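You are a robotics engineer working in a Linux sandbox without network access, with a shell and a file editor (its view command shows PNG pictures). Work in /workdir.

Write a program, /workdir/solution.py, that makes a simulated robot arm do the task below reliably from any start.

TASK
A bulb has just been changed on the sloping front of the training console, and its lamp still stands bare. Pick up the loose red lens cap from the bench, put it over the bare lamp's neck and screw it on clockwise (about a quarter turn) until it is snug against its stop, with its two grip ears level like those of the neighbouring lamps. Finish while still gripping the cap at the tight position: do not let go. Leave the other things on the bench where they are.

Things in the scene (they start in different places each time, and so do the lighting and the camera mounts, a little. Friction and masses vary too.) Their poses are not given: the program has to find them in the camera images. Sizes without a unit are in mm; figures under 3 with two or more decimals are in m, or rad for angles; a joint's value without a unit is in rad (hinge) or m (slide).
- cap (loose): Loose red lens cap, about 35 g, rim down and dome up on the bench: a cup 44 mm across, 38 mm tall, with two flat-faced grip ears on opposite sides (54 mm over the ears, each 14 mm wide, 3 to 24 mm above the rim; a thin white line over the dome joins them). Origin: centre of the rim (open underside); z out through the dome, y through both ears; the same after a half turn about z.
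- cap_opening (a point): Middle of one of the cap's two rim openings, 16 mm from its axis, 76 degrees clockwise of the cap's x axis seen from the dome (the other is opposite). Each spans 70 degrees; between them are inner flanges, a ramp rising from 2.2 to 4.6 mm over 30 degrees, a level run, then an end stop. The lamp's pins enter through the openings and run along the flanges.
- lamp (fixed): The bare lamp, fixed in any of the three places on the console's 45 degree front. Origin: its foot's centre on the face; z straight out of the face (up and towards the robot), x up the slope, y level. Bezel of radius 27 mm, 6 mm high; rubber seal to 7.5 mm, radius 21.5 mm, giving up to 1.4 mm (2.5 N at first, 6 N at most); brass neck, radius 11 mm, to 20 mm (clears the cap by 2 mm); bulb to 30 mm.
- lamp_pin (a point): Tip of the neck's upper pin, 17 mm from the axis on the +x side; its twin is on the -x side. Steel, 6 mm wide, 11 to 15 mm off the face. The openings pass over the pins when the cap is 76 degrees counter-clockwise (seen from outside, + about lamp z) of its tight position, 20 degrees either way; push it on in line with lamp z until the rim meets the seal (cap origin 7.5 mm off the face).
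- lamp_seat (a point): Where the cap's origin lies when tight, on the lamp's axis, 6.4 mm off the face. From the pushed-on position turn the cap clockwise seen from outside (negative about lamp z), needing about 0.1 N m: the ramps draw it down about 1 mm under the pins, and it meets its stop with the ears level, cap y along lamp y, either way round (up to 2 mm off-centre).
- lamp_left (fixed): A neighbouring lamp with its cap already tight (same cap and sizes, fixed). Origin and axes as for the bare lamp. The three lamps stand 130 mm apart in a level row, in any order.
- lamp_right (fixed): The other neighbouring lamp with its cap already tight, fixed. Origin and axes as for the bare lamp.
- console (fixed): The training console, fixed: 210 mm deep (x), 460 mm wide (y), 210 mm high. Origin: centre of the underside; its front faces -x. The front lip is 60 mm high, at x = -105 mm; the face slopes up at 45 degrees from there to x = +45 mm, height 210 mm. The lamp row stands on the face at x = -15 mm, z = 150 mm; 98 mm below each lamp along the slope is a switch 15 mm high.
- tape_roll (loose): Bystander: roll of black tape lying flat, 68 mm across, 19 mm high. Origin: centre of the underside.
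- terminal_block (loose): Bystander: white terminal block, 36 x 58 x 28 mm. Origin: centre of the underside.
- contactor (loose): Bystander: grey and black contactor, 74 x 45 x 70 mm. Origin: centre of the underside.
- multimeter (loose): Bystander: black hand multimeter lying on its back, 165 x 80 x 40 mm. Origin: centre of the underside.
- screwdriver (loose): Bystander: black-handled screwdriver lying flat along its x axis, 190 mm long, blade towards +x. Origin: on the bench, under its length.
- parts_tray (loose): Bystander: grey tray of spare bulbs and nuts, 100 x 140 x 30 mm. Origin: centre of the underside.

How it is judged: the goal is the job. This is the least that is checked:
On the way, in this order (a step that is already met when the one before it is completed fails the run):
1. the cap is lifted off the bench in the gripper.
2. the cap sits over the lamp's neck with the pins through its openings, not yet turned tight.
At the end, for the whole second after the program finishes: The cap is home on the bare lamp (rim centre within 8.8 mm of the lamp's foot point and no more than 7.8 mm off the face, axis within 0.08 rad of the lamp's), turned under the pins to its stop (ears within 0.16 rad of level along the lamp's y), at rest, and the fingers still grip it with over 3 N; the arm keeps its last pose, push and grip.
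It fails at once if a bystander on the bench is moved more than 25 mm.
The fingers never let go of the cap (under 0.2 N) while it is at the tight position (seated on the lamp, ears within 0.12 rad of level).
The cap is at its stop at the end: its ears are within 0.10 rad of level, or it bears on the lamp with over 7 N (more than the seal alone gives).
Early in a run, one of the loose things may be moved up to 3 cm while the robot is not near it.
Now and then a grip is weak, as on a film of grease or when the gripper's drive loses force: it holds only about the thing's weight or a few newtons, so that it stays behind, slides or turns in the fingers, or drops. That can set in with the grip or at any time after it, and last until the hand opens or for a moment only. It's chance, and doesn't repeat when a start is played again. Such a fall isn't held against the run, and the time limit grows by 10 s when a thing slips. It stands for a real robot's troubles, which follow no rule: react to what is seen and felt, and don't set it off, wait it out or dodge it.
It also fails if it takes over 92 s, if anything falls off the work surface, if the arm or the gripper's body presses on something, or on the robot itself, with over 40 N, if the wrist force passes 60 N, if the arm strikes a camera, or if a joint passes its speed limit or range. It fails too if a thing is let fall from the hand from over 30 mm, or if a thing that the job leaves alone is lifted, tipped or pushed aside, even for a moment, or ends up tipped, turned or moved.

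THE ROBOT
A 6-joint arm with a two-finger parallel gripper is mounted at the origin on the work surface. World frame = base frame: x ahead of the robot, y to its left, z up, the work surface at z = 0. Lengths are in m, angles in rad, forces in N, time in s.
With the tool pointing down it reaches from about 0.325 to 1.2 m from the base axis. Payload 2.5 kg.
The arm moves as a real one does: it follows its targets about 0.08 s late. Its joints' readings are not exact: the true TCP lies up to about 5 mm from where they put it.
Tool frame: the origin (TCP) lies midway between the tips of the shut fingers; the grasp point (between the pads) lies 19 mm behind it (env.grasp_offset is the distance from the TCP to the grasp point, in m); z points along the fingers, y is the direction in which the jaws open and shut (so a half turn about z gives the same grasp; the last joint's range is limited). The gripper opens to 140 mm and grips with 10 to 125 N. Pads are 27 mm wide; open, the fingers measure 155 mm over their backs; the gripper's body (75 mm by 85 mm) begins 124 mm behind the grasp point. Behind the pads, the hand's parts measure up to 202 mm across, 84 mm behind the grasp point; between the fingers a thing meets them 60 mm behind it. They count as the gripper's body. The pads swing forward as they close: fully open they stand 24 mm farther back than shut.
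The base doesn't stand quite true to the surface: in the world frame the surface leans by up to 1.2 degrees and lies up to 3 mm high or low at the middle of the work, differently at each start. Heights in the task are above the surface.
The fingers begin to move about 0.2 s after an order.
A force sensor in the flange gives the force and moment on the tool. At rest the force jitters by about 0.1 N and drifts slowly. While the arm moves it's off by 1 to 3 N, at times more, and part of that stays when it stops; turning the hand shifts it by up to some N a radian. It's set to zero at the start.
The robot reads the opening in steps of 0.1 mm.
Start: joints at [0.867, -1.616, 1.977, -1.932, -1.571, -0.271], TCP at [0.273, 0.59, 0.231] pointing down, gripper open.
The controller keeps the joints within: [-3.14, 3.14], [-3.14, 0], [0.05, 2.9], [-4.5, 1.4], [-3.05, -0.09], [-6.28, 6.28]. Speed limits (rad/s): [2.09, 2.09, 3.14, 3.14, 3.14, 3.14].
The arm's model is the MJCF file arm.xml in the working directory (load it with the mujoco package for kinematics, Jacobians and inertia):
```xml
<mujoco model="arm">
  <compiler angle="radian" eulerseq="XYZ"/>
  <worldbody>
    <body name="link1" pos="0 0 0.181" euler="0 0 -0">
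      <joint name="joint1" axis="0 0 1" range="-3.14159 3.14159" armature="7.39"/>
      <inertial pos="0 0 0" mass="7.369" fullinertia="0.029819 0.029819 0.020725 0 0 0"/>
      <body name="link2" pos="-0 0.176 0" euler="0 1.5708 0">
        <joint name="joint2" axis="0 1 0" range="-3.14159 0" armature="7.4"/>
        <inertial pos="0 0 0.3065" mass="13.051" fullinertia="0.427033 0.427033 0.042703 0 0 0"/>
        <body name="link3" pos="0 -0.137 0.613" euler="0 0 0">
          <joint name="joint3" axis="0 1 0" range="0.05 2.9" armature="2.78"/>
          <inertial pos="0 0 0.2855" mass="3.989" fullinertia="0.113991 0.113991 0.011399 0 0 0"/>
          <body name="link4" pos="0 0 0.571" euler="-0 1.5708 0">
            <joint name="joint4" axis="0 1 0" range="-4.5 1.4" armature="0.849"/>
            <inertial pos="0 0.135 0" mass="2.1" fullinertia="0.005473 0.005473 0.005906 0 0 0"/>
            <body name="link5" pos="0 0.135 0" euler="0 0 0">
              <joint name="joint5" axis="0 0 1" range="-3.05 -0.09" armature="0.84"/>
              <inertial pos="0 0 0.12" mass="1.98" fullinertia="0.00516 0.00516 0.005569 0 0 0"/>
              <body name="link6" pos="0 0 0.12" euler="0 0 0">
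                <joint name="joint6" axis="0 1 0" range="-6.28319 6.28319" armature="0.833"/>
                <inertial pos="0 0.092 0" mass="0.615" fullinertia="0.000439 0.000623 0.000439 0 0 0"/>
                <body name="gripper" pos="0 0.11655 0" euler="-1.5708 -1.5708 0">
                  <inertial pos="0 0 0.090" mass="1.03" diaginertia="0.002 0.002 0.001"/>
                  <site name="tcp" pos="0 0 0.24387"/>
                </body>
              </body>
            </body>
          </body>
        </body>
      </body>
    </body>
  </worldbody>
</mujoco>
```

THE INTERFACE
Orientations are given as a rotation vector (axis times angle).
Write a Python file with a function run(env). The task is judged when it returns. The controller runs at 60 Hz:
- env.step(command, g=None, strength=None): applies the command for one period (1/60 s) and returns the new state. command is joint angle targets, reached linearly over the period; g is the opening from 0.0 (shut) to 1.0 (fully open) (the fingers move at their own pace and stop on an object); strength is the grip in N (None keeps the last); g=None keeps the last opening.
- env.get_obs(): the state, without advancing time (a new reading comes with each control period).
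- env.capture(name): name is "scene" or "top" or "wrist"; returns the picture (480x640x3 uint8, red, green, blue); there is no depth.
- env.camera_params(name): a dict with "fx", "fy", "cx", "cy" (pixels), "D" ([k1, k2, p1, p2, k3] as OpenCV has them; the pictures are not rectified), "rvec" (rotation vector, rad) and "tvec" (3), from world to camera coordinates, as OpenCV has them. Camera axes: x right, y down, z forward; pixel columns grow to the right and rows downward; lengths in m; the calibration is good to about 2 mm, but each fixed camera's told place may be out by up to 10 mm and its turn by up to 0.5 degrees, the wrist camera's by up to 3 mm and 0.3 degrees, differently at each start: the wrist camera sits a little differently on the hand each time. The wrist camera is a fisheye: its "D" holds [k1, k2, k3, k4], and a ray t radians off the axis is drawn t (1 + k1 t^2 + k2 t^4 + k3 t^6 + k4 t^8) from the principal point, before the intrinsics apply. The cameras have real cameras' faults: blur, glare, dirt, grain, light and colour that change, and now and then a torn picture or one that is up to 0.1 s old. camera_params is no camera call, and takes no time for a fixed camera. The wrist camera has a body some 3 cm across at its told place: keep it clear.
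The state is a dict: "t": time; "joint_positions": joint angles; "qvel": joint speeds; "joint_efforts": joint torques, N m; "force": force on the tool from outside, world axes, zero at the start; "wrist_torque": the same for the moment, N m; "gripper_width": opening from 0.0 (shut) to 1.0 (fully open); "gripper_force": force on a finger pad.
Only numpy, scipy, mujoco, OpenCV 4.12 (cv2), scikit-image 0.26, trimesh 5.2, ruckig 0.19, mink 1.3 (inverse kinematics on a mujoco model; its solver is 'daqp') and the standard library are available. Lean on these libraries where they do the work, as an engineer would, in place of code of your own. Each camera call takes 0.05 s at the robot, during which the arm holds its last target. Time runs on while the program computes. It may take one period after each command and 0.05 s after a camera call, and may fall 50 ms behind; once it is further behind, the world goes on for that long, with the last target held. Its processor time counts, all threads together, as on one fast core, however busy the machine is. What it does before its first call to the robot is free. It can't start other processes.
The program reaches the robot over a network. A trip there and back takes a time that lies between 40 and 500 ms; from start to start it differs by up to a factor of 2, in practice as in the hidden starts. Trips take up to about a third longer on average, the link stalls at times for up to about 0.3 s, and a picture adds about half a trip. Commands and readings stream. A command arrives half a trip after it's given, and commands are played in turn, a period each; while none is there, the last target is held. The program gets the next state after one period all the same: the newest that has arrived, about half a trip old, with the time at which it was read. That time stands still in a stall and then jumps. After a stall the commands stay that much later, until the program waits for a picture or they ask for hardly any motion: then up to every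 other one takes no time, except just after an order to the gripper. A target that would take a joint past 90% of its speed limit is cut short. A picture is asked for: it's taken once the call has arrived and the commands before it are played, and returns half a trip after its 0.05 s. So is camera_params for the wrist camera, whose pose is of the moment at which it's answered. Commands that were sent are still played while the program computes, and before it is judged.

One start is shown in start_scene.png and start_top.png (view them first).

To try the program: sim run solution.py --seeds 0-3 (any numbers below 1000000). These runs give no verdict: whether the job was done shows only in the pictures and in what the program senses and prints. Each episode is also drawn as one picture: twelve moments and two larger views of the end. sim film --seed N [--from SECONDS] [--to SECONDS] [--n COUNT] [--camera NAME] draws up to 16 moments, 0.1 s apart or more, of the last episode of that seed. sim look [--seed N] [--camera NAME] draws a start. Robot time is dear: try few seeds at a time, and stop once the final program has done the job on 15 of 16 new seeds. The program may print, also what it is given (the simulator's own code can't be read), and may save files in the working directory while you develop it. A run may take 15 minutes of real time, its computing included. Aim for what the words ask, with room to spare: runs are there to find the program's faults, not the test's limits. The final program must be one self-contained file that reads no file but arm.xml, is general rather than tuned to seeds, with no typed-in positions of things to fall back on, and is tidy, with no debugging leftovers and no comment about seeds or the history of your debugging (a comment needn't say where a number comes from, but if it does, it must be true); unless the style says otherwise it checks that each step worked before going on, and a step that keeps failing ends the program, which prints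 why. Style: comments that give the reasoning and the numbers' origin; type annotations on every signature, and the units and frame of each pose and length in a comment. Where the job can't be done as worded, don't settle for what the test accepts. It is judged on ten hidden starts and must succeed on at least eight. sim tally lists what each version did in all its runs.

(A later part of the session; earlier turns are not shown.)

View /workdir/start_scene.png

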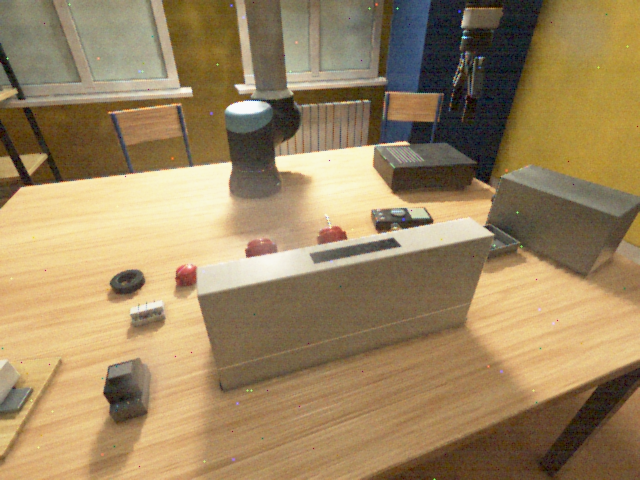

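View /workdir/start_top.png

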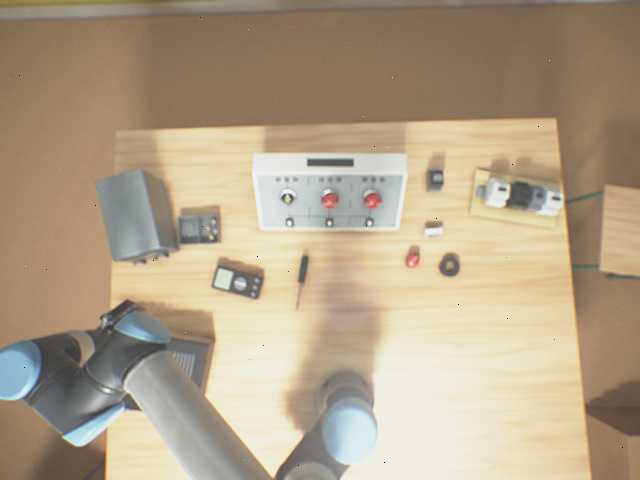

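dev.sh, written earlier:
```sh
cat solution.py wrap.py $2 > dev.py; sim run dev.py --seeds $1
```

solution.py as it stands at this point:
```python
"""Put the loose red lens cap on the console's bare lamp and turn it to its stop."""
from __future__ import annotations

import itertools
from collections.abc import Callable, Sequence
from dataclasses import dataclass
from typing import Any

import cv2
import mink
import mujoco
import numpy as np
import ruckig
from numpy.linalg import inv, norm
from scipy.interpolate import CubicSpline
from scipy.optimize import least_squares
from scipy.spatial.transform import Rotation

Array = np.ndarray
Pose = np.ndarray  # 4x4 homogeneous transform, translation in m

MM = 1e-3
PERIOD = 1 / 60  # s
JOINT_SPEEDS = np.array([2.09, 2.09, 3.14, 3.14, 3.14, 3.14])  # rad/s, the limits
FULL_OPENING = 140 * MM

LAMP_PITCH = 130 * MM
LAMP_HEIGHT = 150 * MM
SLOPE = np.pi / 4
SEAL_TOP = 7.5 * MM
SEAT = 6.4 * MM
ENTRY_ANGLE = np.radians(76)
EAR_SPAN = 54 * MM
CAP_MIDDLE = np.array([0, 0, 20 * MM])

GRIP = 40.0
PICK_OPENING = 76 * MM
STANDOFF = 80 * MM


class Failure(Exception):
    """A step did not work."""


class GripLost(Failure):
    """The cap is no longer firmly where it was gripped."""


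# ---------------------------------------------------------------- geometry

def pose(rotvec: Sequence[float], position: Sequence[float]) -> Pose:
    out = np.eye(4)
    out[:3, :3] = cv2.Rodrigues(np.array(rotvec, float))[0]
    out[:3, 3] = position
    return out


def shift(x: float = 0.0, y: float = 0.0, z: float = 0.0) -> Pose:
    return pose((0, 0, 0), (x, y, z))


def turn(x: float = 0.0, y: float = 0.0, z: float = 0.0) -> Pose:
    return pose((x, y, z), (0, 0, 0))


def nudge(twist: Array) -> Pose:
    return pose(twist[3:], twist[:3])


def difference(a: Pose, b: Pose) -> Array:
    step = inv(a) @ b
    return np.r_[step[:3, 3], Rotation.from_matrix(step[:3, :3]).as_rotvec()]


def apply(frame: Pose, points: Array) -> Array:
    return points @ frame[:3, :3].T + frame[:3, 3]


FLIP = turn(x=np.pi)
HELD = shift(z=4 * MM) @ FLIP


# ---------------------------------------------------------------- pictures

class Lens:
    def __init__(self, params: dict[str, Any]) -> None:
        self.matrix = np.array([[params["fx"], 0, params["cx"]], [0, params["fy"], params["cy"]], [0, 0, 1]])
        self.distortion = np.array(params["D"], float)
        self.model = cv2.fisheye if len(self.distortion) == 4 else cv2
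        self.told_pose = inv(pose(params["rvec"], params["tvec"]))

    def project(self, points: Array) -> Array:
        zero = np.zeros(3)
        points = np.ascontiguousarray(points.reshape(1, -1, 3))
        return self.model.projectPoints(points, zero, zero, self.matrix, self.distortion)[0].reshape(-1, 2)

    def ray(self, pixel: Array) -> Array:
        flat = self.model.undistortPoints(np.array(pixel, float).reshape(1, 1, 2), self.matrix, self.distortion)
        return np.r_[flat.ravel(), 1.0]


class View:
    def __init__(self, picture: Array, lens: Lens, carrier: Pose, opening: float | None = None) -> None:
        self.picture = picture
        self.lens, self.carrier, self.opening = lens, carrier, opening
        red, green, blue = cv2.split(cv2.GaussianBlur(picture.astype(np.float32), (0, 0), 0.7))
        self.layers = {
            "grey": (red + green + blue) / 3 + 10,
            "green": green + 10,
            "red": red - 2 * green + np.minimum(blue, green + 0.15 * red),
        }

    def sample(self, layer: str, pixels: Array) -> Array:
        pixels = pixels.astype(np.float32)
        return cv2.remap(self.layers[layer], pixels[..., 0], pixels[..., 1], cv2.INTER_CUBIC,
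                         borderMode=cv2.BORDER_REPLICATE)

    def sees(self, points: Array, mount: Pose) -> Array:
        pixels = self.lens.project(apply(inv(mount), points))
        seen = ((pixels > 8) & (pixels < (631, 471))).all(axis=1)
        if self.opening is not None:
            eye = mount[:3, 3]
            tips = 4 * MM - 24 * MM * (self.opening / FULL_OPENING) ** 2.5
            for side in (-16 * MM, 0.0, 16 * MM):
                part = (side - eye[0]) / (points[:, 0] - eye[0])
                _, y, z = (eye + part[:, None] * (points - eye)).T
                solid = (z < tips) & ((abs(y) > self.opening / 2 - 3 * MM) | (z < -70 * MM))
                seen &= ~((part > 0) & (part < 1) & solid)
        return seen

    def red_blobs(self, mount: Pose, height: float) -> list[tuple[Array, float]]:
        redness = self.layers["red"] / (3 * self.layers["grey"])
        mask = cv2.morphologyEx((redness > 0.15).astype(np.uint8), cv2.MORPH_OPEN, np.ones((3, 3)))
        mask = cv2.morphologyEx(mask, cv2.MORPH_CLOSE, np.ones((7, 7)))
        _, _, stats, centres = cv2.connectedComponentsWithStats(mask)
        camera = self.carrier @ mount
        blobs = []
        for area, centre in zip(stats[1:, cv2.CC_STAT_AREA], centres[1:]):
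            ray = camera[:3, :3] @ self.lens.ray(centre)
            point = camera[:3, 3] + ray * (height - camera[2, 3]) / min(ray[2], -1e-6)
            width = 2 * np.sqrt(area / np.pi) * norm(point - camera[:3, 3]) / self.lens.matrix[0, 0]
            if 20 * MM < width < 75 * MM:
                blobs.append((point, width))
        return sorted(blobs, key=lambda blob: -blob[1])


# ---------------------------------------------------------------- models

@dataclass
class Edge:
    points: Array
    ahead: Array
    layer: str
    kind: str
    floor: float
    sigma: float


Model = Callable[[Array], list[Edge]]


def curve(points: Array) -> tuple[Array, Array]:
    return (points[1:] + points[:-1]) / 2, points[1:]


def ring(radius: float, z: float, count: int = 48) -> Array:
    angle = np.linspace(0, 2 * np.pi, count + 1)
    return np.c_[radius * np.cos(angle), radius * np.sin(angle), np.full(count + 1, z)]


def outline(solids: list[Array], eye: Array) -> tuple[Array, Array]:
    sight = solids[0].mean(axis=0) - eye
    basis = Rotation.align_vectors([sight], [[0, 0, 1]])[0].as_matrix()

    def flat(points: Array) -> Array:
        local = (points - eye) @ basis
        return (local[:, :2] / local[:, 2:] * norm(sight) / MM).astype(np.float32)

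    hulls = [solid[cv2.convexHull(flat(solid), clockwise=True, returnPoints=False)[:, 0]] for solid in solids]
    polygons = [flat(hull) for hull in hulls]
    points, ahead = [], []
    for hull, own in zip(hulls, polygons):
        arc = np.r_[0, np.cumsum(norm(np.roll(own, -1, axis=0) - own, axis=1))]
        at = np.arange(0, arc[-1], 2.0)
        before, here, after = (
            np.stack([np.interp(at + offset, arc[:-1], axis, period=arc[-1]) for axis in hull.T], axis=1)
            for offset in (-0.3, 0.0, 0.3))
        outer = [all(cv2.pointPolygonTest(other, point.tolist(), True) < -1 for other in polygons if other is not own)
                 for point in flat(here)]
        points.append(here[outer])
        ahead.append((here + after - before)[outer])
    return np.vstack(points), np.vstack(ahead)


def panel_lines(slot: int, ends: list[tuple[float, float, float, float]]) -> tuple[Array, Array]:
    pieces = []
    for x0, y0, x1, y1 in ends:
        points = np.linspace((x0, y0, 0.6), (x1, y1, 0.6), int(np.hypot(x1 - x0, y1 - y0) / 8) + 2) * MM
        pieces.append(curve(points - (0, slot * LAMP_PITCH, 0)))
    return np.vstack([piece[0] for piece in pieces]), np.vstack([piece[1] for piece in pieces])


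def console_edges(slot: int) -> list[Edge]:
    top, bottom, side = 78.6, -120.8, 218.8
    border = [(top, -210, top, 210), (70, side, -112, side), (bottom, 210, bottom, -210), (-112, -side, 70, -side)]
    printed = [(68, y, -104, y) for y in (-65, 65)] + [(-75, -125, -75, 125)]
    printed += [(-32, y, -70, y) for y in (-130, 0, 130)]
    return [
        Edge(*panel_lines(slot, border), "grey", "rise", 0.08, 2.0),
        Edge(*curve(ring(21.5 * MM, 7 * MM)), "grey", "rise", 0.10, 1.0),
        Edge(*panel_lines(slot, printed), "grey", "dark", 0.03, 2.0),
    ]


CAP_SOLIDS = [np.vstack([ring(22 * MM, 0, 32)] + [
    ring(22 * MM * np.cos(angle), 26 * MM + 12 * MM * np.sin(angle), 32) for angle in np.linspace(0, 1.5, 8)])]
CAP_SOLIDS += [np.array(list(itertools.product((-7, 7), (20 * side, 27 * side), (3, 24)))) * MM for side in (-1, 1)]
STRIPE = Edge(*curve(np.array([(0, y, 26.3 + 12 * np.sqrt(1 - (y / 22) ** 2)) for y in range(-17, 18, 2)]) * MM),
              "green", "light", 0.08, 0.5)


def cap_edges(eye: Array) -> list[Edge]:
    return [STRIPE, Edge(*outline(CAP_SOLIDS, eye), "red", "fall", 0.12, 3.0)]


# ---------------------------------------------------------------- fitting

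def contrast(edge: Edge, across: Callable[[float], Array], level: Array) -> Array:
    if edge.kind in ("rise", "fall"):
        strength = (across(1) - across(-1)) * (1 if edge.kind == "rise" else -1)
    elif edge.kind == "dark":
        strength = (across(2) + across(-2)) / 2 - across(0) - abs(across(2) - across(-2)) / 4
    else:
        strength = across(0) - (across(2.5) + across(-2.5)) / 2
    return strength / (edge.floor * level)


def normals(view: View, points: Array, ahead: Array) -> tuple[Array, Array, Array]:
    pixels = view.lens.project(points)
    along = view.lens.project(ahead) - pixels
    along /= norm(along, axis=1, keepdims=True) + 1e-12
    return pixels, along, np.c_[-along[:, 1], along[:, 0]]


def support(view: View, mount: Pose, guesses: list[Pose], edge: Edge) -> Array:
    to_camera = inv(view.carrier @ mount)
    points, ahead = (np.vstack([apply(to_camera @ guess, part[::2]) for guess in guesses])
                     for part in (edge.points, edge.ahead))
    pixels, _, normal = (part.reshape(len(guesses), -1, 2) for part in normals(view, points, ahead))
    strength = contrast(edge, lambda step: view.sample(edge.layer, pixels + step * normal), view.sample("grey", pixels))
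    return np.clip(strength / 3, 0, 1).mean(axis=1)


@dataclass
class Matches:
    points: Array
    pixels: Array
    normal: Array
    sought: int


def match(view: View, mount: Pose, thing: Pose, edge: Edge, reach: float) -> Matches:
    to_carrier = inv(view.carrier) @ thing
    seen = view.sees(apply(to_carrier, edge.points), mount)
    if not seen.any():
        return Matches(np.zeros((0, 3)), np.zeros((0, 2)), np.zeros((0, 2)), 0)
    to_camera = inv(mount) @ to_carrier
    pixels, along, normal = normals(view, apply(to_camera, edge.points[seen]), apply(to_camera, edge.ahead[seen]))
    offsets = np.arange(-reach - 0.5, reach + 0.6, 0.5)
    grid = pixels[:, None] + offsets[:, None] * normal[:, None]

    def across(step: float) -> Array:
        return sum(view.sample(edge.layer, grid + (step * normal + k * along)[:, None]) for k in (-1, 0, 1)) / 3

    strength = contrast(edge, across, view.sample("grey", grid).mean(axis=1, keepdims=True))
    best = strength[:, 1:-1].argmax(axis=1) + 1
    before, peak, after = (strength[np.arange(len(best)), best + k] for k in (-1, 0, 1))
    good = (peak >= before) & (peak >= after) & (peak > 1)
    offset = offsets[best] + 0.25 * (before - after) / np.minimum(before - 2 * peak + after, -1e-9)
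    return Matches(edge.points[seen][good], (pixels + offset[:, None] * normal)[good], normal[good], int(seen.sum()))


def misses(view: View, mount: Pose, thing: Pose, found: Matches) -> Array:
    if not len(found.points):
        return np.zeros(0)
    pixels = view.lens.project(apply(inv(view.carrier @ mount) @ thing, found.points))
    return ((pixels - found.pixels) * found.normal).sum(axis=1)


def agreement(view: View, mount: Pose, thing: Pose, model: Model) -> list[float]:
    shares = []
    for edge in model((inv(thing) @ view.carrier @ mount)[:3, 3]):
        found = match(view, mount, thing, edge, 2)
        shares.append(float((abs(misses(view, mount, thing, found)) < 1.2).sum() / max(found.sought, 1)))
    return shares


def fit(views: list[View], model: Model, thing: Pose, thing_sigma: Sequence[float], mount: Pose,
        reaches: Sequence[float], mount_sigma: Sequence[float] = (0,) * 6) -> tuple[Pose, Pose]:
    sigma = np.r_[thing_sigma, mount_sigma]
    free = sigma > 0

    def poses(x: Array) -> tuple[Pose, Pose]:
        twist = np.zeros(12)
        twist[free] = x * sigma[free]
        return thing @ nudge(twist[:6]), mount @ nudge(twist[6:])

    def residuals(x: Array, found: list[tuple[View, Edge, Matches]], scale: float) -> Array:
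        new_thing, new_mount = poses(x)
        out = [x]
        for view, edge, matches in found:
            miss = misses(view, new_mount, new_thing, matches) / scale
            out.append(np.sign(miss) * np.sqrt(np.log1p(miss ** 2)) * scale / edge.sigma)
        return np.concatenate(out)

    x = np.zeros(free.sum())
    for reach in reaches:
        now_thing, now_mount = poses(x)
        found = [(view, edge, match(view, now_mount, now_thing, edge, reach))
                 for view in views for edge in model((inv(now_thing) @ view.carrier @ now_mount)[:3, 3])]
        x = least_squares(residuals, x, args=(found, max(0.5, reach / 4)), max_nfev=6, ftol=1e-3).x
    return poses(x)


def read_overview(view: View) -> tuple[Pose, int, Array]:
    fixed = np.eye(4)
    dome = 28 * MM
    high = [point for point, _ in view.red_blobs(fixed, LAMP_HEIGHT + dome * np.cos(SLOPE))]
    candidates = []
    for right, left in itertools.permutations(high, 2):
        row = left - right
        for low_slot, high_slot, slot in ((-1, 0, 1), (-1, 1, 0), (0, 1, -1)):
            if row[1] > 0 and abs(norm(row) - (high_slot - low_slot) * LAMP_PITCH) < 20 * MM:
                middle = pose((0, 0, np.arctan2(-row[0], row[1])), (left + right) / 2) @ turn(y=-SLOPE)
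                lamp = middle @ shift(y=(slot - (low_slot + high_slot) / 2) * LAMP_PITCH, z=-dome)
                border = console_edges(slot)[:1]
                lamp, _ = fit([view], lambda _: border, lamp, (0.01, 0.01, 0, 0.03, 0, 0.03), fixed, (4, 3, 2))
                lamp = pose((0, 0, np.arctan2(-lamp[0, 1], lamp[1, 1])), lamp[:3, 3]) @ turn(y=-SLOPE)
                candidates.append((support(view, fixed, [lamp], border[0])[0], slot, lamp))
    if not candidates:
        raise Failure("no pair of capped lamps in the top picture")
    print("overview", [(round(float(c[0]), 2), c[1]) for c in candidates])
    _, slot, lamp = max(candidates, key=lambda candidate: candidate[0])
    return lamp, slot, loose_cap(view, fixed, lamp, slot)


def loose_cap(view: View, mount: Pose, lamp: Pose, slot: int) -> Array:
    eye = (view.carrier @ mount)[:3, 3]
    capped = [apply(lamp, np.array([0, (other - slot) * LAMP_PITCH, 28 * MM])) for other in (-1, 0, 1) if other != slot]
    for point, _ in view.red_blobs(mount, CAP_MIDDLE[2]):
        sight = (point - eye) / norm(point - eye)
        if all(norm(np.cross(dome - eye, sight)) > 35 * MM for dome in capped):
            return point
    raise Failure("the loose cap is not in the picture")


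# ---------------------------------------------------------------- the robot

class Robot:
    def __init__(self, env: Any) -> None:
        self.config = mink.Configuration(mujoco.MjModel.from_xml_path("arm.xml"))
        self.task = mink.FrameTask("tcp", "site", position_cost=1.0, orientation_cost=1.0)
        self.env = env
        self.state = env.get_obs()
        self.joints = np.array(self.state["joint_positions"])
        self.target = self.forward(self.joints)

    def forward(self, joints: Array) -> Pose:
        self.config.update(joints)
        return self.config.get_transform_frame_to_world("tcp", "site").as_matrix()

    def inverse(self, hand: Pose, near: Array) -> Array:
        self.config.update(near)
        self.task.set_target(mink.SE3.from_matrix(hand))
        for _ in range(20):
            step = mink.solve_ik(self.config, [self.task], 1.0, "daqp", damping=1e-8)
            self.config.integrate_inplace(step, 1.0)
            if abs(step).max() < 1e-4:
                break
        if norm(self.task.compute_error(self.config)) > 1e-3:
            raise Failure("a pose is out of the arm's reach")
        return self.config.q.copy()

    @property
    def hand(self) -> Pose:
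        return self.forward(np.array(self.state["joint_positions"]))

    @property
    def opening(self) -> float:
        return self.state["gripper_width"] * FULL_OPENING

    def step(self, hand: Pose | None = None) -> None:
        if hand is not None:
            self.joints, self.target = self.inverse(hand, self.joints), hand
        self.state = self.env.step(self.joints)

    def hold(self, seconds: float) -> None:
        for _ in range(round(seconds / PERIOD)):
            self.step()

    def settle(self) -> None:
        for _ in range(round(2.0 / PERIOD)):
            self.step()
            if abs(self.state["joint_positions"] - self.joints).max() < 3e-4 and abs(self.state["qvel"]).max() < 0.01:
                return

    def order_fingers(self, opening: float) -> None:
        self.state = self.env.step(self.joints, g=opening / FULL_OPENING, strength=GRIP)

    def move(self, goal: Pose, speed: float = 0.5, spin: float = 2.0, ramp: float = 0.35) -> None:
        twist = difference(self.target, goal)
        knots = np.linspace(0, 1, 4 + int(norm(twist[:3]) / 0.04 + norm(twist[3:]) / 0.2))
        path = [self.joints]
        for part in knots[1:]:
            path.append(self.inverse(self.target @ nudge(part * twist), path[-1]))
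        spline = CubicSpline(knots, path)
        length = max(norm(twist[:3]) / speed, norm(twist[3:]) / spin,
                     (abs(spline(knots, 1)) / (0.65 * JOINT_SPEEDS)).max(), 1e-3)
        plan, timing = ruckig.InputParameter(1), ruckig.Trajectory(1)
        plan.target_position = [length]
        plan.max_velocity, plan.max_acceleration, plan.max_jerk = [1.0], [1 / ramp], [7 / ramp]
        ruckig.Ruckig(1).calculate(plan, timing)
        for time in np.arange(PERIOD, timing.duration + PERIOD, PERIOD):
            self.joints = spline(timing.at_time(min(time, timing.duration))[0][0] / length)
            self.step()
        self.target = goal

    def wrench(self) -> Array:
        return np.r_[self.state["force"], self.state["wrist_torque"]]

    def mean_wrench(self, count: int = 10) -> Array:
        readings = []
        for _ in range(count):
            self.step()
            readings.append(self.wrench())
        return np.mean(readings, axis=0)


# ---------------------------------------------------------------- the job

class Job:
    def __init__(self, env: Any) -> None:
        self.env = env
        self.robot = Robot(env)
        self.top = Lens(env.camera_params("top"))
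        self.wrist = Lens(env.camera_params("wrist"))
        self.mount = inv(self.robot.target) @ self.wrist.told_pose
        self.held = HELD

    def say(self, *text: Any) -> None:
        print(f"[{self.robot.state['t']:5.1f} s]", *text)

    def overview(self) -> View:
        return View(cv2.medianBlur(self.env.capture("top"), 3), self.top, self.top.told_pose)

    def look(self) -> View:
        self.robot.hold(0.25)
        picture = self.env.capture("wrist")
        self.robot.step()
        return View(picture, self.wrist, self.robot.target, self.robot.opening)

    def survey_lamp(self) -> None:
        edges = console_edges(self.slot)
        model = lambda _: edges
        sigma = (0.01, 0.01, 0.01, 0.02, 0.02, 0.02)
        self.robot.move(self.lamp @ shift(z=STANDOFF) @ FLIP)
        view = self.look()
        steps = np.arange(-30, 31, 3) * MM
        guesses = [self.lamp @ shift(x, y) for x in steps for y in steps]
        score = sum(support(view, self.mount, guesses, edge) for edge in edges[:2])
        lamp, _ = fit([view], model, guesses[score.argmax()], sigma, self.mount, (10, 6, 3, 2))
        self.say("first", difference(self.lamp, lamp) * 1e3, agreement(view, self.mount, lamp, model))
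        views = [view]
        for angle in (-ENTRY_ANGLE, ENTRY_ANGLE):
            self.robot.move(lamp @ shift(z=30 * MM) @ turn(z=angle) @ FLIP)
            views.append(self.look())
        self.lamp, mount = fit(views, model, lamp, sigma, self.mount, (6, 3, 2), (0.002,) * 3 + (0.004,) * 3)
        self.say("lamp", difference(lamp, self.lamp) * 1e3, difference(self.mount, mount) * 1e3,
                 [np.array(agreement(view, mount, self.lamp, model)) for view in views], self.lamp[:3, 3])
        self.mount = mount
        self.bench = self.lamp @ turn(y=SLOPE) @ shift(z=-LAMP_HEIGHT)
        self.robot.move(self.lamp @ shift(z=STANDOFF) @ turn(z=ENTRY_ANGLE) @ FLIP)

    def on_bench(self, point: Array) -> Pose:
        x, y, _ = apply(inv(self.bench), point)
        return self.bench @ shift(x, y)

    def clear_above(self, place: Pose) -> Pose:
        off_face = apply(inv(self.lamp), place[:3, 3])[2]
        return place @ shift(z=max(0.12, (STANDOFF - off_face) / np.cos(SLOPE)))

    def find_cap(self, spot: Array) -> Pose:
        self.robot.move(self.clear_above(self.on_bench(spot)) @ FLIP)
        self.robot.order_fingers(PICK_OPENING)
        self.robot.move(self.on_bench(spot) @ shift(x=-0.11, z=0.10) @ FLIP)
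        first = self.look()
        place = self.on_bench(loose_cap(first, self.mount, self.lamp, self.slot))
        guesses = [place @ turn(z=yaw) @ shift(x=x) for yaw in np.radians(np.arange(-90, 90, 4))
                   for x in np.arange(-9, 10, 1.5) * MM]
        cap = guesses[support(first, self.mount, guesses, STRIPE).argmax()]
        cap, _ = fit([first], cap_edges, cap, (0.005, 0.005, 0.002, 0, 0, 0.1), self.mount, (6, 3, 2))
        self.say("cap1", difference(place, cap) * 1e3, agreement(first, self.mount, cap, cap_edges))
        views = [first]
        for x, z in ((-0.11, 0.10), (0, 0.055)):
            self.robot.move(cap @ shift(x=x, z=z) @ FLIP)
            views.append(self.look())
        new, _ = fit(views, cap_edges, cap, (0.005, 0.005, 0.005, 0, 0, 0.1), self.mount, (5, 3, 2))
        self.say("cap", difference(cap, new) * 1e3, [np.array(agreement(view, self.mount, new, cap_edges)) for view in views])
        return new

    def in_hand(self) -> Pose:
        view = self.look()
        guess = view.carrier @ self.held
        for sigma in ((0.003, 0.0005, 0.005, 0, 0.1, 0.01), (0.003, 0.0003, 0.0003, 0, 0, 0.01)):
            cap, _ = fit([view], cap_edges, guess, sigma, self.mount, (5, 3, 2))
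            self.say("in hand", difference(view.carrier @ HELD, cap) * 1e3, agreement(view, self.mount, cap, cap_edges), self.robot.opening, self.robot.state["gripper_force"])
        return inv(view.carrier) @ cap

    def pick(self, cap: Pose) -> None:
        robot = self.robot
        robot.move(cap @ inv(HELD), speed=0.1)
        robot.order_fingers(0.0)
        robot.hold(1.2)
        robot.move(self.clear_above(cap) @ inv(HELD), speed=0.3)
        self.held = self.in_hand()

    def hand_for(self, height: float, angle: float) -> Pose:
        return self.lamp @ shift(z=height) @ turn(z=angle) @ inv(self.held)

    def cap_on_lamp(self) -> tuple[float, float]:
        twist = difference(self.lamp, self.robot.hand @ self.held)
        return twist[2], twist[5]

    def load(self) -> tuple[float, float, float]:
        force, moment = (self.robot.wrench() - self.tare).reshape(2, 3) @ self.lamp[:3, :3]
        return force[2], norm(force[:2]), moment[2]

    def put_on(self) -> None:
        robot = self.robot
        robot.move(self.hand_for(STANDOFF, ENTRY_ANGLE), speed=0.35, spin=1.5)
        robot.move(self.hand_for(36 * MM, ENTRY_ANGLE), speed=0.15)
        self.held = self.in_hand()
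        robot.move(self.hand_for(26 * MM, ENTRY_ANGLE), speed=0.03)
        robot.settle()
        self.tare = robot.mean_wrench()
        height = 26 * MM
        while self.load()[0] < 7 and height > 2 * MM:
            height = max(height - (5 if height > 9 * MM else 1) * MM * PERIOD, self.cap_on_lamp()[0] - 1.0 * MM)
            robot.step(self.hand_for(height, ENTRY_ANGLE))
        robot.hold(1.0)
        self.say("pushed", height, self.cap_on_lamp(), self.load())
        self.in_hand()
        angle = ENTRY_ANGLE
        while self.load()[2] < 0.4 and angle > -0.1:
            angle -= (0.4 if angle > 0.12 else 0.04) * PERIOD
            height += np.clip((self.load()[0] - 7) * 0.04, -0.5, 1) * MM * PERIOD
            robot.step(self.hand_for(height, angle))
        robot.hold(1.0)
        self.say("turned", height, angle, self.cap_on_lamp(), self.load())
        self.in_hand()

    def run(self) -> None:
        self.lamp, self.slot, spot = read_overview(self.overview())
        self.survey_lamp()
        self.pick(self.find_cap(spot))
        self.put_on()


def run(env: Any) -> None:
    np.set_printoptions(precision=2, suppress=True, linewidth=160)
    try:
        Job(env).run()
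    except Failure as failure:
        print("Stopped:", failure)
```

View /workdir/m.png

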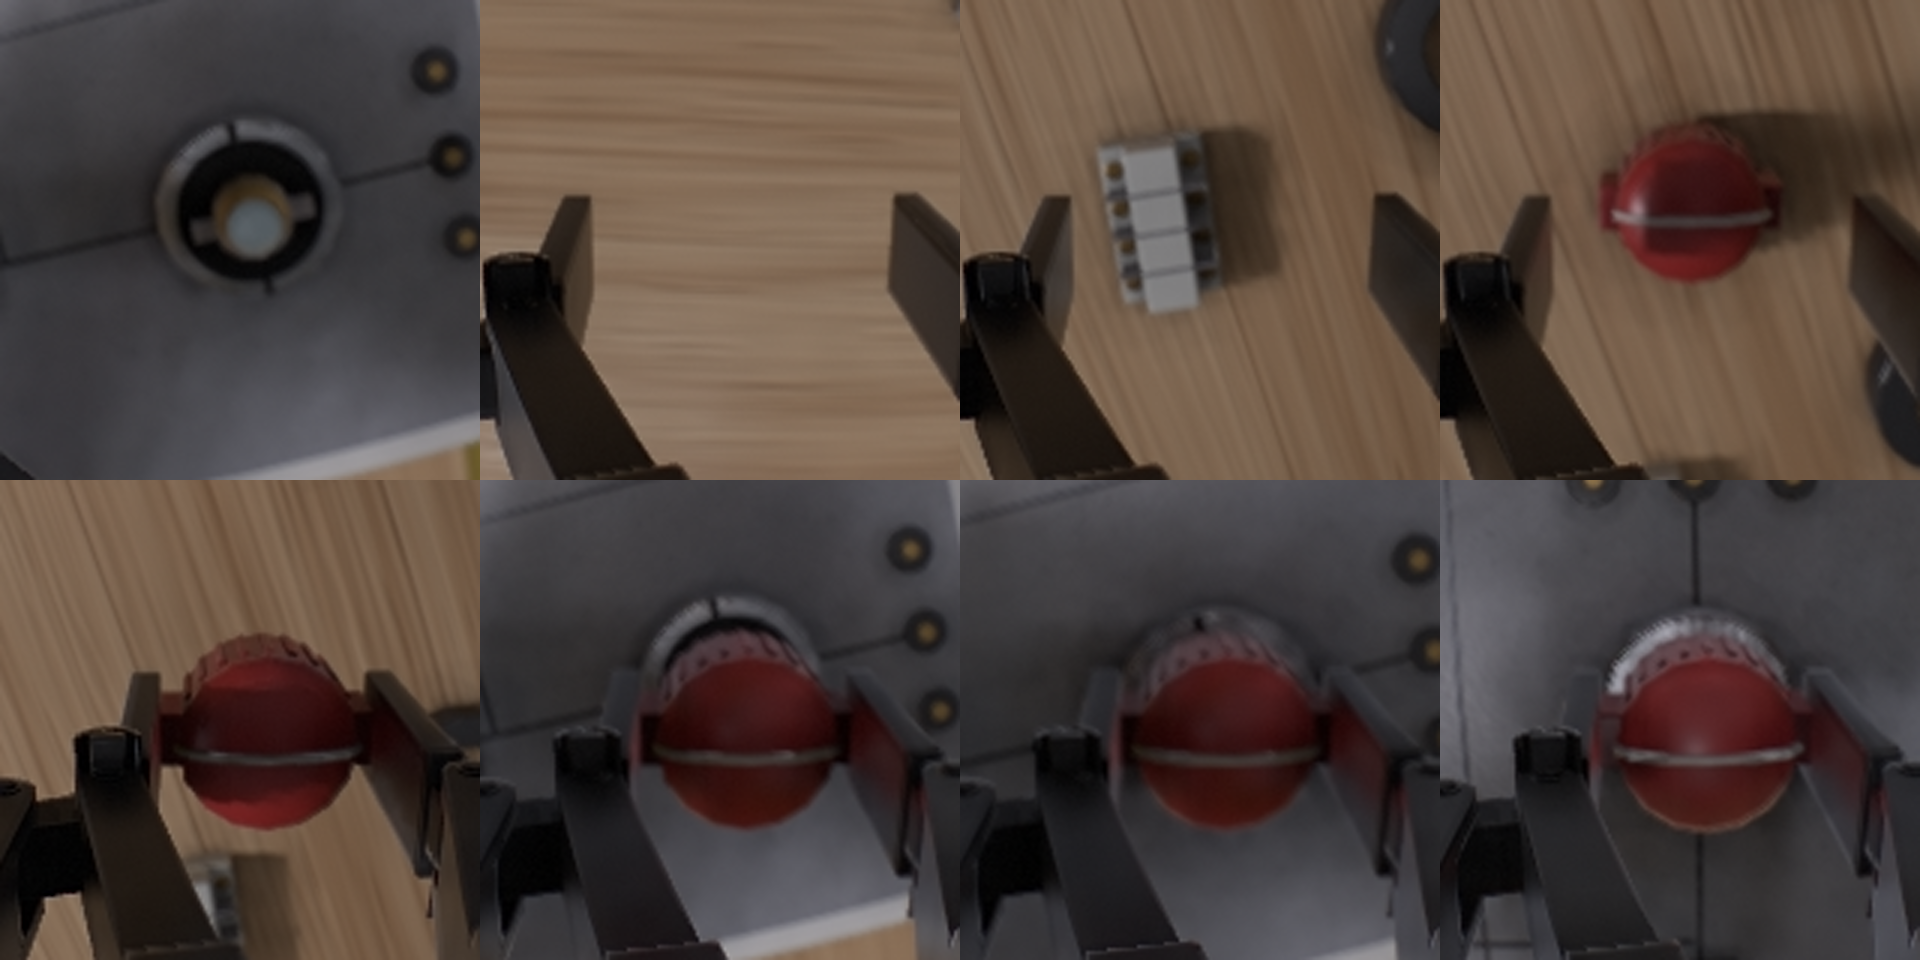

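```bash
cd /workdir; python - <<'E'
s=open('solution.py').read()
s=s.replace("(z < -70 * MM)","(z < -100 * MM)").replace("26.3 + 12 *","27.3 + 12 *")
s=s.replace('''    print("overview", [(round(float(c[0]), 2), c[1]) for c in candidates])\n''','')
s=s.replace('''GRIP = 40.0
PICK_OPENING = 76 * MM
STANDOFF = 80 * MM
''','''LIGHT_GRIP = 16.0
FIRM_GRIP = 40.0
PICK_OPENING = 67 * MM
STANDOFF = 80 * MM
ABOVE_BULB = 36 * MM
ABOVE_SEAL = 12 * MM
TOUCH_FORCE = 1.8
PRESS_FORCE = 5.5
STOP_TORQUE = 0.3
TRIES = 3
''')
s=s.replace('''    def order_fingers(self, opening: float) -> None:
        self.state = self.env.step(self.joints, g=opening / FULL_OPENING, strength=GRIP)
''','''    def order_fingers(self, opening: float, strength: float = LIGHT_GRIP) -> None:
        self.state = self.env.step(self.joints, g=opening / FULL_OPENING, strength=strength)

    def wait_for(self, done: Callable[[], bool], seconds: float = 2.0) -> bool:
        for _ in range(round(seconds / PERIOD)):
            if done():
                return True
            self.step()
        return False

    def release(self) -> None:
        self.order_fingers(PICK_OPENING)
        if not self.wait_for(lambda: abs(self.opening - PICK_OPENING) < 2 * MM, 3.0):
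            raise Failure("the fingers do not open")

    def grip(self) -> None:
        self.order_fingers(0.0)
        self.wait_for(lambda: self.opening < EAR_SPAN + 2 * MM)
        self.hold(0.2)

    def has_something(self) -> bool:
        return self.opening > 30 * MM

    def check_grip(self) -> None:
        force = self.state["gripper_force"]
        if abs(self.opening - (EAR_SPAN - 1.5 * MM)) > 2.5 * MM or force < LIGHT_GRIP / 2:
            raise GripLost(f"the fingers read {self.opening / MM:.1f} mm and {force:.1f} N")
''')
s=s.replace('''        for _ in range(round(2.0 / PERIOD)):
            self.step()
            if abs(self.state["joint_positions"] - self.joints).max() < 3e-4 and abs(self.state["qvel"]).max() < 0.01:
                return
''','''        self.wait_for(lambda: abs(self.state["joint_positions"] - self.joints).max() < 3e-4, 1.2)
''')
s=s[:s.index("# ---------------------------------------------------------------- the job")]
s=s.replace("from typing import Any\n","from typing import Any, TypeVar\n").replace("MM = 1e-3\n",'Result = TypeVar("Result")\n\nMM = 1e-3\n')
s+='''# ---------------------------------------------------------------- the job

class Job:
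    def __init__(self, env: Any) -> None:
        self.env = env
        self.robot = Robot(env)
        self.top = Lens(env.camera_params("top"))
        self.wrist = Lens(env.camera_params("wrist"))
        self.mount = inv(self.robot.target) @ self.wrist.told_pose
        self.held = HELD
        self.tare = np.zeros(6)
        self.lamp, self.slot, self.spot = self.retry("reading the top picture", lambda: read_overview(self.overview()))

    def say(self, text: str) -> None:
        print(f"[{self.robot.state['t']:5.1f} s] {text}")

    def retry(self, what: str, action: Callable[[], Result], tries: int = TRIES) -> Result:
        for _ in range(tries - 1):
            try:
                return action()
            except Failure as failure:
                self.say(f"{what} again: {failure}")
        return action()

    def overview(self) -> View:
        return View(cv2.medianBlur(self.env.capture("top"), 3), self.top, self.top.told_pose)

    def look(self) -> View:
        self.robot.hold(0.25)
        picture = self.env.capture("wrist")
        self.robot.step()
        return View(picture, self.wrist, self.robot.target, self.robot.opening)

    # ------------------------------------------------------------ the lamp

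    def sight_lamp(self, guess: Pose, spread: float) -> tuple[View, Pose]:
        view = self.look()
        edges = console_edges(self.slot)
        steps = np.arange(-spread, spread + MM, 3 * MM)
        guesses = [guess @ shift(x, y) for x in steps for y in steps]
        score = sum(support(view, self.mount, guesses, edge) for edge in edges[:2])
        lamp, _ = fit([view], lambda _: edges, guesses[score.argmax()], LAMP_SIGMA, self.mount, (10, 6, 3, 2))
        border, seal, _ = agreement(view, self.mount, lamp, lambda _: edges)
        if border < 0.7 or seal < 0.45:
            raise Failure(f"the picture shows {border:.0%} of the panel's border and {seal:.0%} of the seal")
        return view, lamp

    def survey_lamp(self) -> None:
        self.robot.move(self.lamp @ shift(z=STANDOFF) @ FLIP)
        view, lamp = self.retry("looking", lambda: self.sight_lamp(self.lamp, 30 * MM))
        views = [view]
        for angle in (-ENTRY_ANGLE, ENTRY_ANGLE):
            self.robot.move(lamp @ shift(z=30 * MM) @ turn(z=angle) @ FLIP)
            views.append(self.retry("looking", lambda: self.sight_lamp(lamp, 6 * MM))[0])
        edges = console_edges(self.slot)
        lamp, mount = fit(views, lambda _: edges, lamp, LAMP_SIGMA, self.mount, (8, 5, 3, 2), MOUNT_SIGMA)
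        self.robot.move(lamp @ shift(z=STANDOFF) @ turn(z=ENTRY_ANGLE) @ FLIP)
        border, seal, _ = np.min([agreement(view, mount, lamp, lambda _: edges) for view in views], axis=0)
        if border < 0.6 or seal < 0.4:
            raise Failure("the views of the lamp disagree")
        self.lamp, self.mount = lamp, mount
        self.say(f"bare lamp at {lamp[:3, 3].round(3)} m (border {border:.0%} found, seal {seal:.0%})")

    # ------------------------------------------------------------ the cap on the bench

    def on_bench(self, point: Array) -> Pose:
        bench = self.lamp @ turn(y=SLOPE) @ shift(z=-LAMP_HEIGHT)
        x, y, _ = apply(inv(bench), point)
        return bench @ shift(x, y)

    def clear_above(self, place: Pose, margin: float = STANDOFF) -> Pose:
        off_face = apply(inv(self.lamp), place[:3, 3])[2]
        return place @ shift(z=max(0.11, (margin - off_face) / np.cos(SLOPE)))

    def sight_cap(self, view: View, guess: Pose, yaws: Array, spread: float, sigma: Sequence[float]) -> Pose:
        guesses = [guess @ turn(z=yaw) @ shift(x=x) for yaw in yaws for x in np.arange(-spread, spread + MM, 1.5 * MM)]
        best = guesses[support(view, self.mount, guesses, STRIPE).argmax()]
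        cap, _ = fit([view], cap_edges, best, sigma, self.mount, (6, 3, 2))
        line, rim = agreement(view, self.mount, cap, cap_edges)
        print("      cap", difference(guess, cap) * 1e3, round(line, 2), round(rim, 2))
        if line < 0.6 or rim < 0.35:
            raise Failure(f"the picture shows {line:.0%} of the cap's white line and {rim:.0%} of its outline")
        return cap

    def sight_loose_cap(self, guess: Pose | None = None) -> tuple[View, Pose]:
        view = self.look()
        yaws = np.zeros(1)
        if guess is None:
            guess = self.on_bench(loose_cap(view, self.mount, self.lamp, self.slot))
            yaws = np.radians(np.arange(-90, 90, 4))
        return view, self.sight_cap(view, guess, yaws, 9 * MM, (0.005, 0.005, 0.002, 0, 0, 0.1))

    def find_cap(self) -> Pose:
        self.robot.move(self.clear_above(self.on_bench(self.spot) @ shift(x=-0.11)) @ FLIP)
        _, cap = self.retry("looking", self.sight_loose_cap, 2)
        views = []
        for place in (self.clear_above(cap @ shift(x=-0.10), 50 * MM), self.clear_above(cap, 50 * MM)):
            self.robot.move(place @ FLIP)
            if not views:
                views.append(self.retry("looking", lambda: self.sight_loose_cap(cap), 2)[0])
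        self.robot.move(cap @ shift(z=55 * MM) @ FLIP)
        views.append(self.retry("looking", lambda: self.sight_loose_cap(cap), 2)[0])
        found, _ = fit(views, cap_edges, cap, (0.005, 0.005, 0.005, 0, 0, 0.1), self.mount, (6, 3, 2))
        height = difference(self.on_bench(found[:3, 3]), found)[2]
        if abs(height) > 10 * MM or min(agreement(view, self.mount, found, cap_edges)[0] for view in views) < 0.6:
            raise Failure("the views of the cap disagree")
        self.say(f"cap at {found[:3, 3].round(3)} m, {height / MM:.1f}")
        return found

    # ------------------------------------------------------------ the cap in the hand

    def check_held(self, tolerance: float) -> None:
        def measure() -> Pose:
            view = self.look()
            self.robot.check_grip()
            cap = self.sight_cap(view, view.carrier @ self.held, np.zeros(1), 3 * MM, (0.003, 0, 0, 0, 0, 0))
            held = inv(view.carrier) @ cap
            if abs(moved := difference(self.held, held)[0]) > tolerance:
                raise Failure(f"the cap's white line has moved {moved / MM:.1f} mm in the fingers")
            return held

        self.robot.check_grip()
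        try:
            self.held = self.retry("looking", measure, 2)
        except Failure as failure:
            raise GripLost(str(failure)) from failure

    def pick(self, cap: Pose) -> None:
        self.held = HELD
        self.robot.move(cap @ inv(HELD), speed=0.1)
        self.robot.grip()
        self.robot.check_grip()
        self.robot.move(cap @ shift(z=20 * MM) @ inv(HELD), speed=0.15, ramp=0.2)
        self.check_held(1.3 * MM)
        self.say("cap lifted")

    def set_down(self, place: Pose) -> None:
        robot = self.robot
        if norm(robot.target[:3, 3] - place[:3, 3]) > 40 * MM:
            robot.move(self.clear_above(place) @ FLIP, speed=0.35, spin=1.5)
            robot.move(place @ shift(z=25 * MM) @ inv(HELD), speed=0.25)
        robot.move(place @ shift(z=1 * MM) @ inv(HELD), speed=0.03, ramp=0.2)
        robot.release()

    def hand_for(self, height: float, angle: float) -> Pose:
        return self.lamp @ shift(z=height) @ turn(z=angle) @ inv(self.held)

    def cap_on_lamp(self, hand: Pose) -> tuple[float, float]:
        cap = inv(self.lamp) @ hand @ self.held
        return cap[2, 3], np.arctan2(cap[1, 0], cap[0, 0])

    def load(self) -> tuple[float, float, float]:
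        force, moment = (self.robot.wrench() - self.tare).reshape(2, 3) @ self.lamp[:3, :3]
        return force[2], norm(force[:2]), moment[2]

    def carry_over_neck(self, place: Pose) -> None:
        robot = self.robot
        robot.move(self.clear_above(place) @ FLIP, speed=0.35)
        robot.check_grip()
        robot.move(self.hand_for(STANDOFF, ENTRY_ANGLE), speed=0.35, spin=1.5)
        robot.check_grip()
        robot.move(self.hand_for(ABOVE_BULB, ENTRY_ANGLE), speed=0.15, ramp=0.2)
        self.check_held(0.7 * MM)
        self.tare = robot.mean_wrench()
        robot.move(self.hand_for(ABOVE_SEAL, ENTRY_ANGLE), speed=0.02, ramp=0.2)
        robot.settle()
        push, side, _ = self.load()
        if max(push, side) > 6:
            raise Failure(f"the cap caught on the neck ({push:.0f} N along it, {side:.0f} N across)")
        self.say(f"cap over the neck {push:.1f} {side:.1f}")

    def bring_cap(self) -> None:
        robot = self.robot
        place = None
        try:
            place = self.find_cap()
            self.pick(place)
            self.carry_over_neck(place)
        except Failure as failure:
            self.say(f"starting afresh: {failure}")
            self.back_out(place)
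            raise

    def back_out(self, place: Pose | None) -> None:
        robot = self.robot
        if norm(robot.target[:3, 3] - self.lamp[:3, 3]) < STANDOFF:
            robot.move(self.hand_for(STANDOFF, ENTRY_ANGLE), speed=0.08)
        if place is not None:
            self.spot = place[:3, 3]
            if robot.has_something():
                self.set_down(place)
                robot.move(self.clear_above(place) @ FLIP)
                return
        robot.release()
        robot.move(self.clear_above(self.on_bench(robot.target[:3, 3])) @ FLIP)

    # ------------------------------------------------------------ the cap on the lamp

    def press(self) -> None:
        robot = self.robot
        robot.check_grip()
        self.tare = robot.mean_wrench()
        height, felt = ABOVE_SEAL, []
        while len(felt) < 3:
            robot.check_grip()
            reached = self.cap_on_lamp(robot.hand)[0]
            if reached < SEAL_TOP - 3 * MM:
                raise GripLost("the seal was not felt")
            felt = felt + [reached] if self.load()[0] > TOUCH_FORCE else []
            height = min(height, max(height - 3 * MM * PERIOD, reached - 0.9 * MM))
            robot.step(self.hand_for(height, ENTRY_ANGLE))
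        robot.move(self.hand_for(felt[0] - 1.1 * MM, ENTRY_ANGLE), speed=0.005, ramp=0.1)
        self.say(f"seal felt at {felt[0] / MM:.2f} mm")

    def screw(self) -> None:
        robot = self.robot
        robot.order_fingers(0.0, FIRM_GRIP)
        start = height = self.cap_on_lamp(robot.target)[0]
        angle, resisted = ENTRY_ANGLE, 0
        while resisted < 3:
            robot.check_grip()
            push, _, torque = self.load()
            reached = self.cap_on_lamp(robot.hand)[1]
            if reached < -0.09:
                raise GripLost("the stop was not felt")
            resisted = resisted + 1 if torque > STOP_TORQUE else 0
            rate = np.clip(3 * (angle - 0.04), 0.05, 0.45)
            angle -= rate * PERIOD
            height += np.clip(0.02 * (push - PRESS_FORCE), -0.3, 0.5) * MM * PERIOD
            height = np.clip(height, start - 0.6 * MM, start + 0.8 * MM)
            robot.step(self.hand_for(height, angle))
        robot.move(self.hand_for(height, reached - 0.003), spin=0.2, ramp=0.1)
        if reached > 0.08:
            raise Failure(f"the cap jammed {np.degrees(reached):.0f} degrees short of level")

    def cap_angle(self) -> float:
        view = self.look()
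        _, angle = self.cap_on_lamp(view.carrier)
        guess = self.lamp @ shift(z=SEAT) @ turn(z=angle)
        cap = self.sight_cap(view, guess, np.radians(np.arange(-40, 41, 4)), 3 * MM, (0.002, 0.002, 0, 0, 0, 0.1))
        return difference(self.lamp, cap)[5]

    def tighten(self) -> None:
        self.press()
        self.screw()
        angle = self.retry("looking", self.cap_angle)
        self.robot.check_grip()
        push, side, torque = self.load()
        if abs(angle) > 0.08 or torque < STOP_TORQUE / 2:
            raise Failure(f"the ears are {np.degrees(angle):.1f} degrees off level, with {torque:.2f} N m on them")
        self.say(f"cap tight: ears {np.degrees(angle):.1f} degrees off level, {torque:.2f} N m against the stop, "
                 f"push {push:.1f} N, side {side:.1f} grip {self.robot.state['gripper_force']:.0f} N")

    def regrip_on_lamp(self) -> None:
        robot = self.robot
        height, angle = self.cap_on_lamp(robot.target)
        if angle < 0.5:
            robot.move(self.hand_for(height, 0.5), spin=0.45, ramp=0.2)
        angle = self.retry("looking", self.cap_angle)
        if angle < 0.2:
            robot.move(self.hand_for(height, angle), spin=0.45, ramp=0.2)
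            raise Failure("the grip is too weak to turn the cap back, and it may not be let go where it is")
        robot.release()
        self.held = HELD
        height = (SEAL_TOP + SEAT) / 2
        robot.move(self.hand_for(height, angle), speed=0.03, spin=0.8, ramp=0.2)
        robot.grip()
        self.check_held(3.5 * MM)
        robot.move(self.hand_for(height, ENTRY_ANGLE), speed=0.01, spin=0.45, ramp=0.2)
        robot.move(self.hand_for(ABOVE_SEAL, ENTRY_ANGLE), speed=0.02, ramp=0.2)
        robot.settle()

    def run(self) -> None:
        self.robot.order_fingers(PICK_OPENING)
        self.retry("surveying the lamp", self.survey_lamp, 2)
        self.robot.move(self.clear_above(self.on_bench(self.spot) @ shift(x=-0.11)) @ FLIP)
        self.retry("fetching the cap", self.bring_cap)
        for attempt in range(TRIES):
            try:
                if attempt:
                    self.regrip_on_lamp()
                self.tighten()
                return
            except Failure as failure:
                self.say(f"not tight: {failure}")
        raise Failure("the cap could not be tightened")


def run(env: Any) -> None:
    np.set_printoptions(precision=3, suppress=True, linewidth=160)
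    try:
        Job(env).run()
    except Failure as failure:
        print("Stopped:", failure)
'''
s=s.replace("HELD = shift(z=4 * MM) @ FLIP\n","HELD = shift(z=4 * MM) @ FLIP\nLAMP_SIGMA = (0.01, 0.01, 0.01, 0.02, 0.02, 0.02)\nMOUNT_SIGMA = (0.002, 0.002, 0.002, 0.004, 0.004, 0.004)\n")
# keep the fingers wide open for the survey
s=s.replace('''        self.robot.order_fingers(PICK_OPENING)
        self.retry("surveying the lamp", self.survey_lamp, 2)
        self.robot.move(self.clear_above(self.on_bench(self.spot) @ shift(x=-0.11)) @ FLIP)
''','''        self.retry("surveying the lamp", self.survey_lamp, 2)
        self.robot.order_fingers(PICK_OPENING)
''')
open('solution.py','w').write(s)
E
sh dev.sh 10-15
```

```text
seed 10: ran (19.52 s)
  peaks (forces smoothed over 0.04 s; joint_speed as a share of its limit): {'wrist_N': 2.21, 'joint_speed': 0.64}
  printed:
    [  7.8 s] looking again: the picture shows 63% of the panel's border and 100% of the seal
    [  8.7 s] looking again: the picture shows 61% of the panel's border and 100% of the seal
    [  9.5 s] surveying the lamp again: the picture shows 63% of the panel's border and 100% of the seal
    [ 16.2 s] looking again: the picture shows 61% of the panel's border and 100% of the seal
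    [ 17.0 s] looking again: the picture shows 61% of the panel's border and 100% of the seal
    Stopped: the picture shows 61% of the panel's border and 100% of the seal
    d/r2013987.pkl
seed 11: ran (3.19 s)
  peaks (forces smoothed over 0.04 s; joint_speed as a share of its limit): {'wrist_N': 0.05, 'joint_speed': 0.0}
  printed:
    [  0.0 s] reading the top picture again: the loose cap is not in the picture
    [  0.0 s] reading the top picture again: the loose cap is not in the picture
    Stopped: no pair of capped lamps in the top picture
    d/r2012103.pkl
seed 12: ran (52.82 s, 0.12 s of it while the program computed)
  peaks (forces smoothed over 0.04 s; joint_speed as a share of its limit): {'wrist_N': 5.24, 'joint_speed': 0.65}
  printed:
    [  8.4 s] bare lamp at [0.617 0.118 0.149] m (border 97% found, seal 83%)
          cap [  -0.56     0.328   -0.338   -0.       0.    -332.311] 1.0 0.88
          cap [-0.126 -0.131 -0.335  0.     0.     0.555] 1.0 0.94
          cap [-0.913 -0.064 -0.253  0.     0.     4.21 ] 1.0 0.83
    [ 14.3 s] cap at [ 0.427 -0.351  0.003] m, 1.3
          cap [ 0.481  0.     0.    -0.     0.     0.   ] 1.0 0.78
    [ 17.4 s] cap lifted
          cap [ 0.333 -0.     0.    -0.    -0.     0.   ] 1.0 0.96
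    [ 23.7 s] cap over the neck -0.2 0.4
    [ 26.9 s] seal felt at 6.61 mm
    [ 33.5 s] not tight: the stop was not felt
          cap [  0.      0.072   0.     -0.     -0.    -18.187] 1.0 0.8
          cap [ 0.329  0.    -0.    -0.    -0.     0.   ] 1.0 0.67
    [ 44.7 s] seal felt at 7.47 mm
          cap [ 0.18   0.016  0.    -0.     0.    -3.461] 1.0 0.44
    [ 51.2 s] cap tight: ears -1.7 degrees off level, 0.22 N m against the stop, push 5.6 N, side 2.2 grip 46 N
    d/r2017213.pkl
seed 13: ran (36.12 s, 0.08 s of it while the program computed)
  peaks (forces smoothed over 0.04 s; joint_speed as a share of its limit): {'wrist_N': 5.33, 'joint_speed': 0.64}
  printed:
    [  8.4 s] bare lamp at [0.651 0.107 0.147] m (border 97% found, seal 58%)
          cap [    0.175    -0.443    -0.184     0.       -0.    -1073.829] 1.0 0.75
          cap [-0.373 -0.576 -0.265  0.    -0.    -1.626] 1.0 0.86
          cap [-1.078 -0.016 -0.102  0.    -0.     1.237] 1.0 0.86
    [ 14.8 s] cap at [ 0.55  -0.358 -0.004] m, 1.4
          cap [ 0.135  0.     0.    -0.    -0.     0.   ] 1.0 0.85
    [ 17.8 s] cap lifted
          cap [ 0.241  0.     0.    -0.    -0.     0.   ] 1.0 1.0
    [ 24.8 s] cap over the neck -0.5 0.6
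    [ 28.3 s] seal felt at 5.90 mm
          cap [ 1.147 -0.005 -0.    -0.    -0.    -2.786] 1.0 0.58
    [ 34.5 s] cap tight: ears -1.1 degrees off level, 0.27 N m against the stop, push 5.3 N, side 3.9 grip 46 N
    d/r2015549.pkl
seed 14: ran (32.47 s, 0.08 s of it while the program computed)
  peaks (forces smoothed over 0.04 s; joint_speed as a share of its limit): {'wrist_N': 5.24, 'joint_speed': 0.63}
  printed:
    [  8.0 s] bare lamp at [0.629 0.189 0.146] m (border 97% found, seal 81%)
          cap [  0.512  -0.59   -0.37   -0.      0.    799.377] 1.0 0.82
          cap [ 0.588  0.045 -0.326  0.    -0.     3.527] 1.0 0.83
          cap [-0.92   0.223 -0.165  0.    -0.     4.118] 1.0 0.82
    [ 13.9 s] cap at [ 0.465 -0.233  0.002] m, 3.1
          cap [ 0.192  0.     0.     0.     0.    -0.   ] 1.0 0.79
    [ 16.9 s] cap lifted
          cap [ 0.187  0.     0.     0.     0.    -0.   ] 1.0 0.9
    [ 22.8 s] cap over the neck -0.4 0.6
    [ 24.7 s] seal felt at 9.24 mm
          cap [-0.512  0.045  0.    -0.    -0.    10.599] 1.0 0.52
    [ 30.9 s] cap tight: ears -0.4 degrees off level, 0.29 N m against the stop, push 5.4 N, side 0.7 grip 46 N
    d/r2015622.pkl
seed 15: ran (15.87 s, 0.08 s of it while the program computed)
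  peaks (forces smoothed over 0.04 s; joint_speed as a share of its limit): {'wrist_N': 2.63, 'joint_speed': 0.63}
  printed:
    [  7.9 s] bare lamp at [0.641 0.103 0.146] m (border 99% found, seal 69%)
          cap [ -0.      0.      0.      0.     -0.    -34.907] 0.0 0.0
    [ 10.2 s] looking again: the picture shows 0% of the cap's white line and 0% of its outline
          cap [ -2.487  -1.678   0.      0.     -0.    593.412] 0.0 0.0
    [ 10.9 s] starting afresh: the picture shows 0% of the cap's white line and 0% of its outline
    [ 11.0 s] fetching the cap again: the picture shows 0% of the cap's white line and 0% of its outline
          cap [ -4.045  -1.973   0.      0.     -0.    453.786] 0.0 0.0
    [ 11.8 s] looking again: the picture shows 0% of the cap's white line and 0% of its outline
          cap [  4.974   3.355   0.      0.     -0.    593.412] 0.0 0.0
    [ 12.5 s] starting afresh: the picture shows 0% of the cap's white line and 0% of its outline
    [ 12.7 s] fetching the cap again: the picture shows 0% of the cap's white line and 0% of its outline
          cap [   4.475   -0.47     0.       0.       0.    -104.72 ] 0.0 0.0
    [ 13.5 s] looking again: the picture shows 0% of the cap's white line and 0% of its outline
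          cap [  8.089   3.945   0.      0.     -0.    453.786] 0.0 0.0
    [ 14.2 s] starting afresh: the picture shows 0% of the cap's white line and 0% of its outline
    Stopped: the picture shows 0% of the cap's white line and 0% of its outline
    d/r2015834.pkl
seed 10 drawn, picture: /workdir/pics/film_10_10.png
seed 12 drawn, picture: /workdir/pics/film_10_12.png
seed 13 drawn, picture: /workdir/pics/film_10_13.png
seed 14 drawn, picture: /workdir/pics/film_10_14.png
seed 15 drawn, picture: /workdir/pics/film_10_15.png
6 run
```

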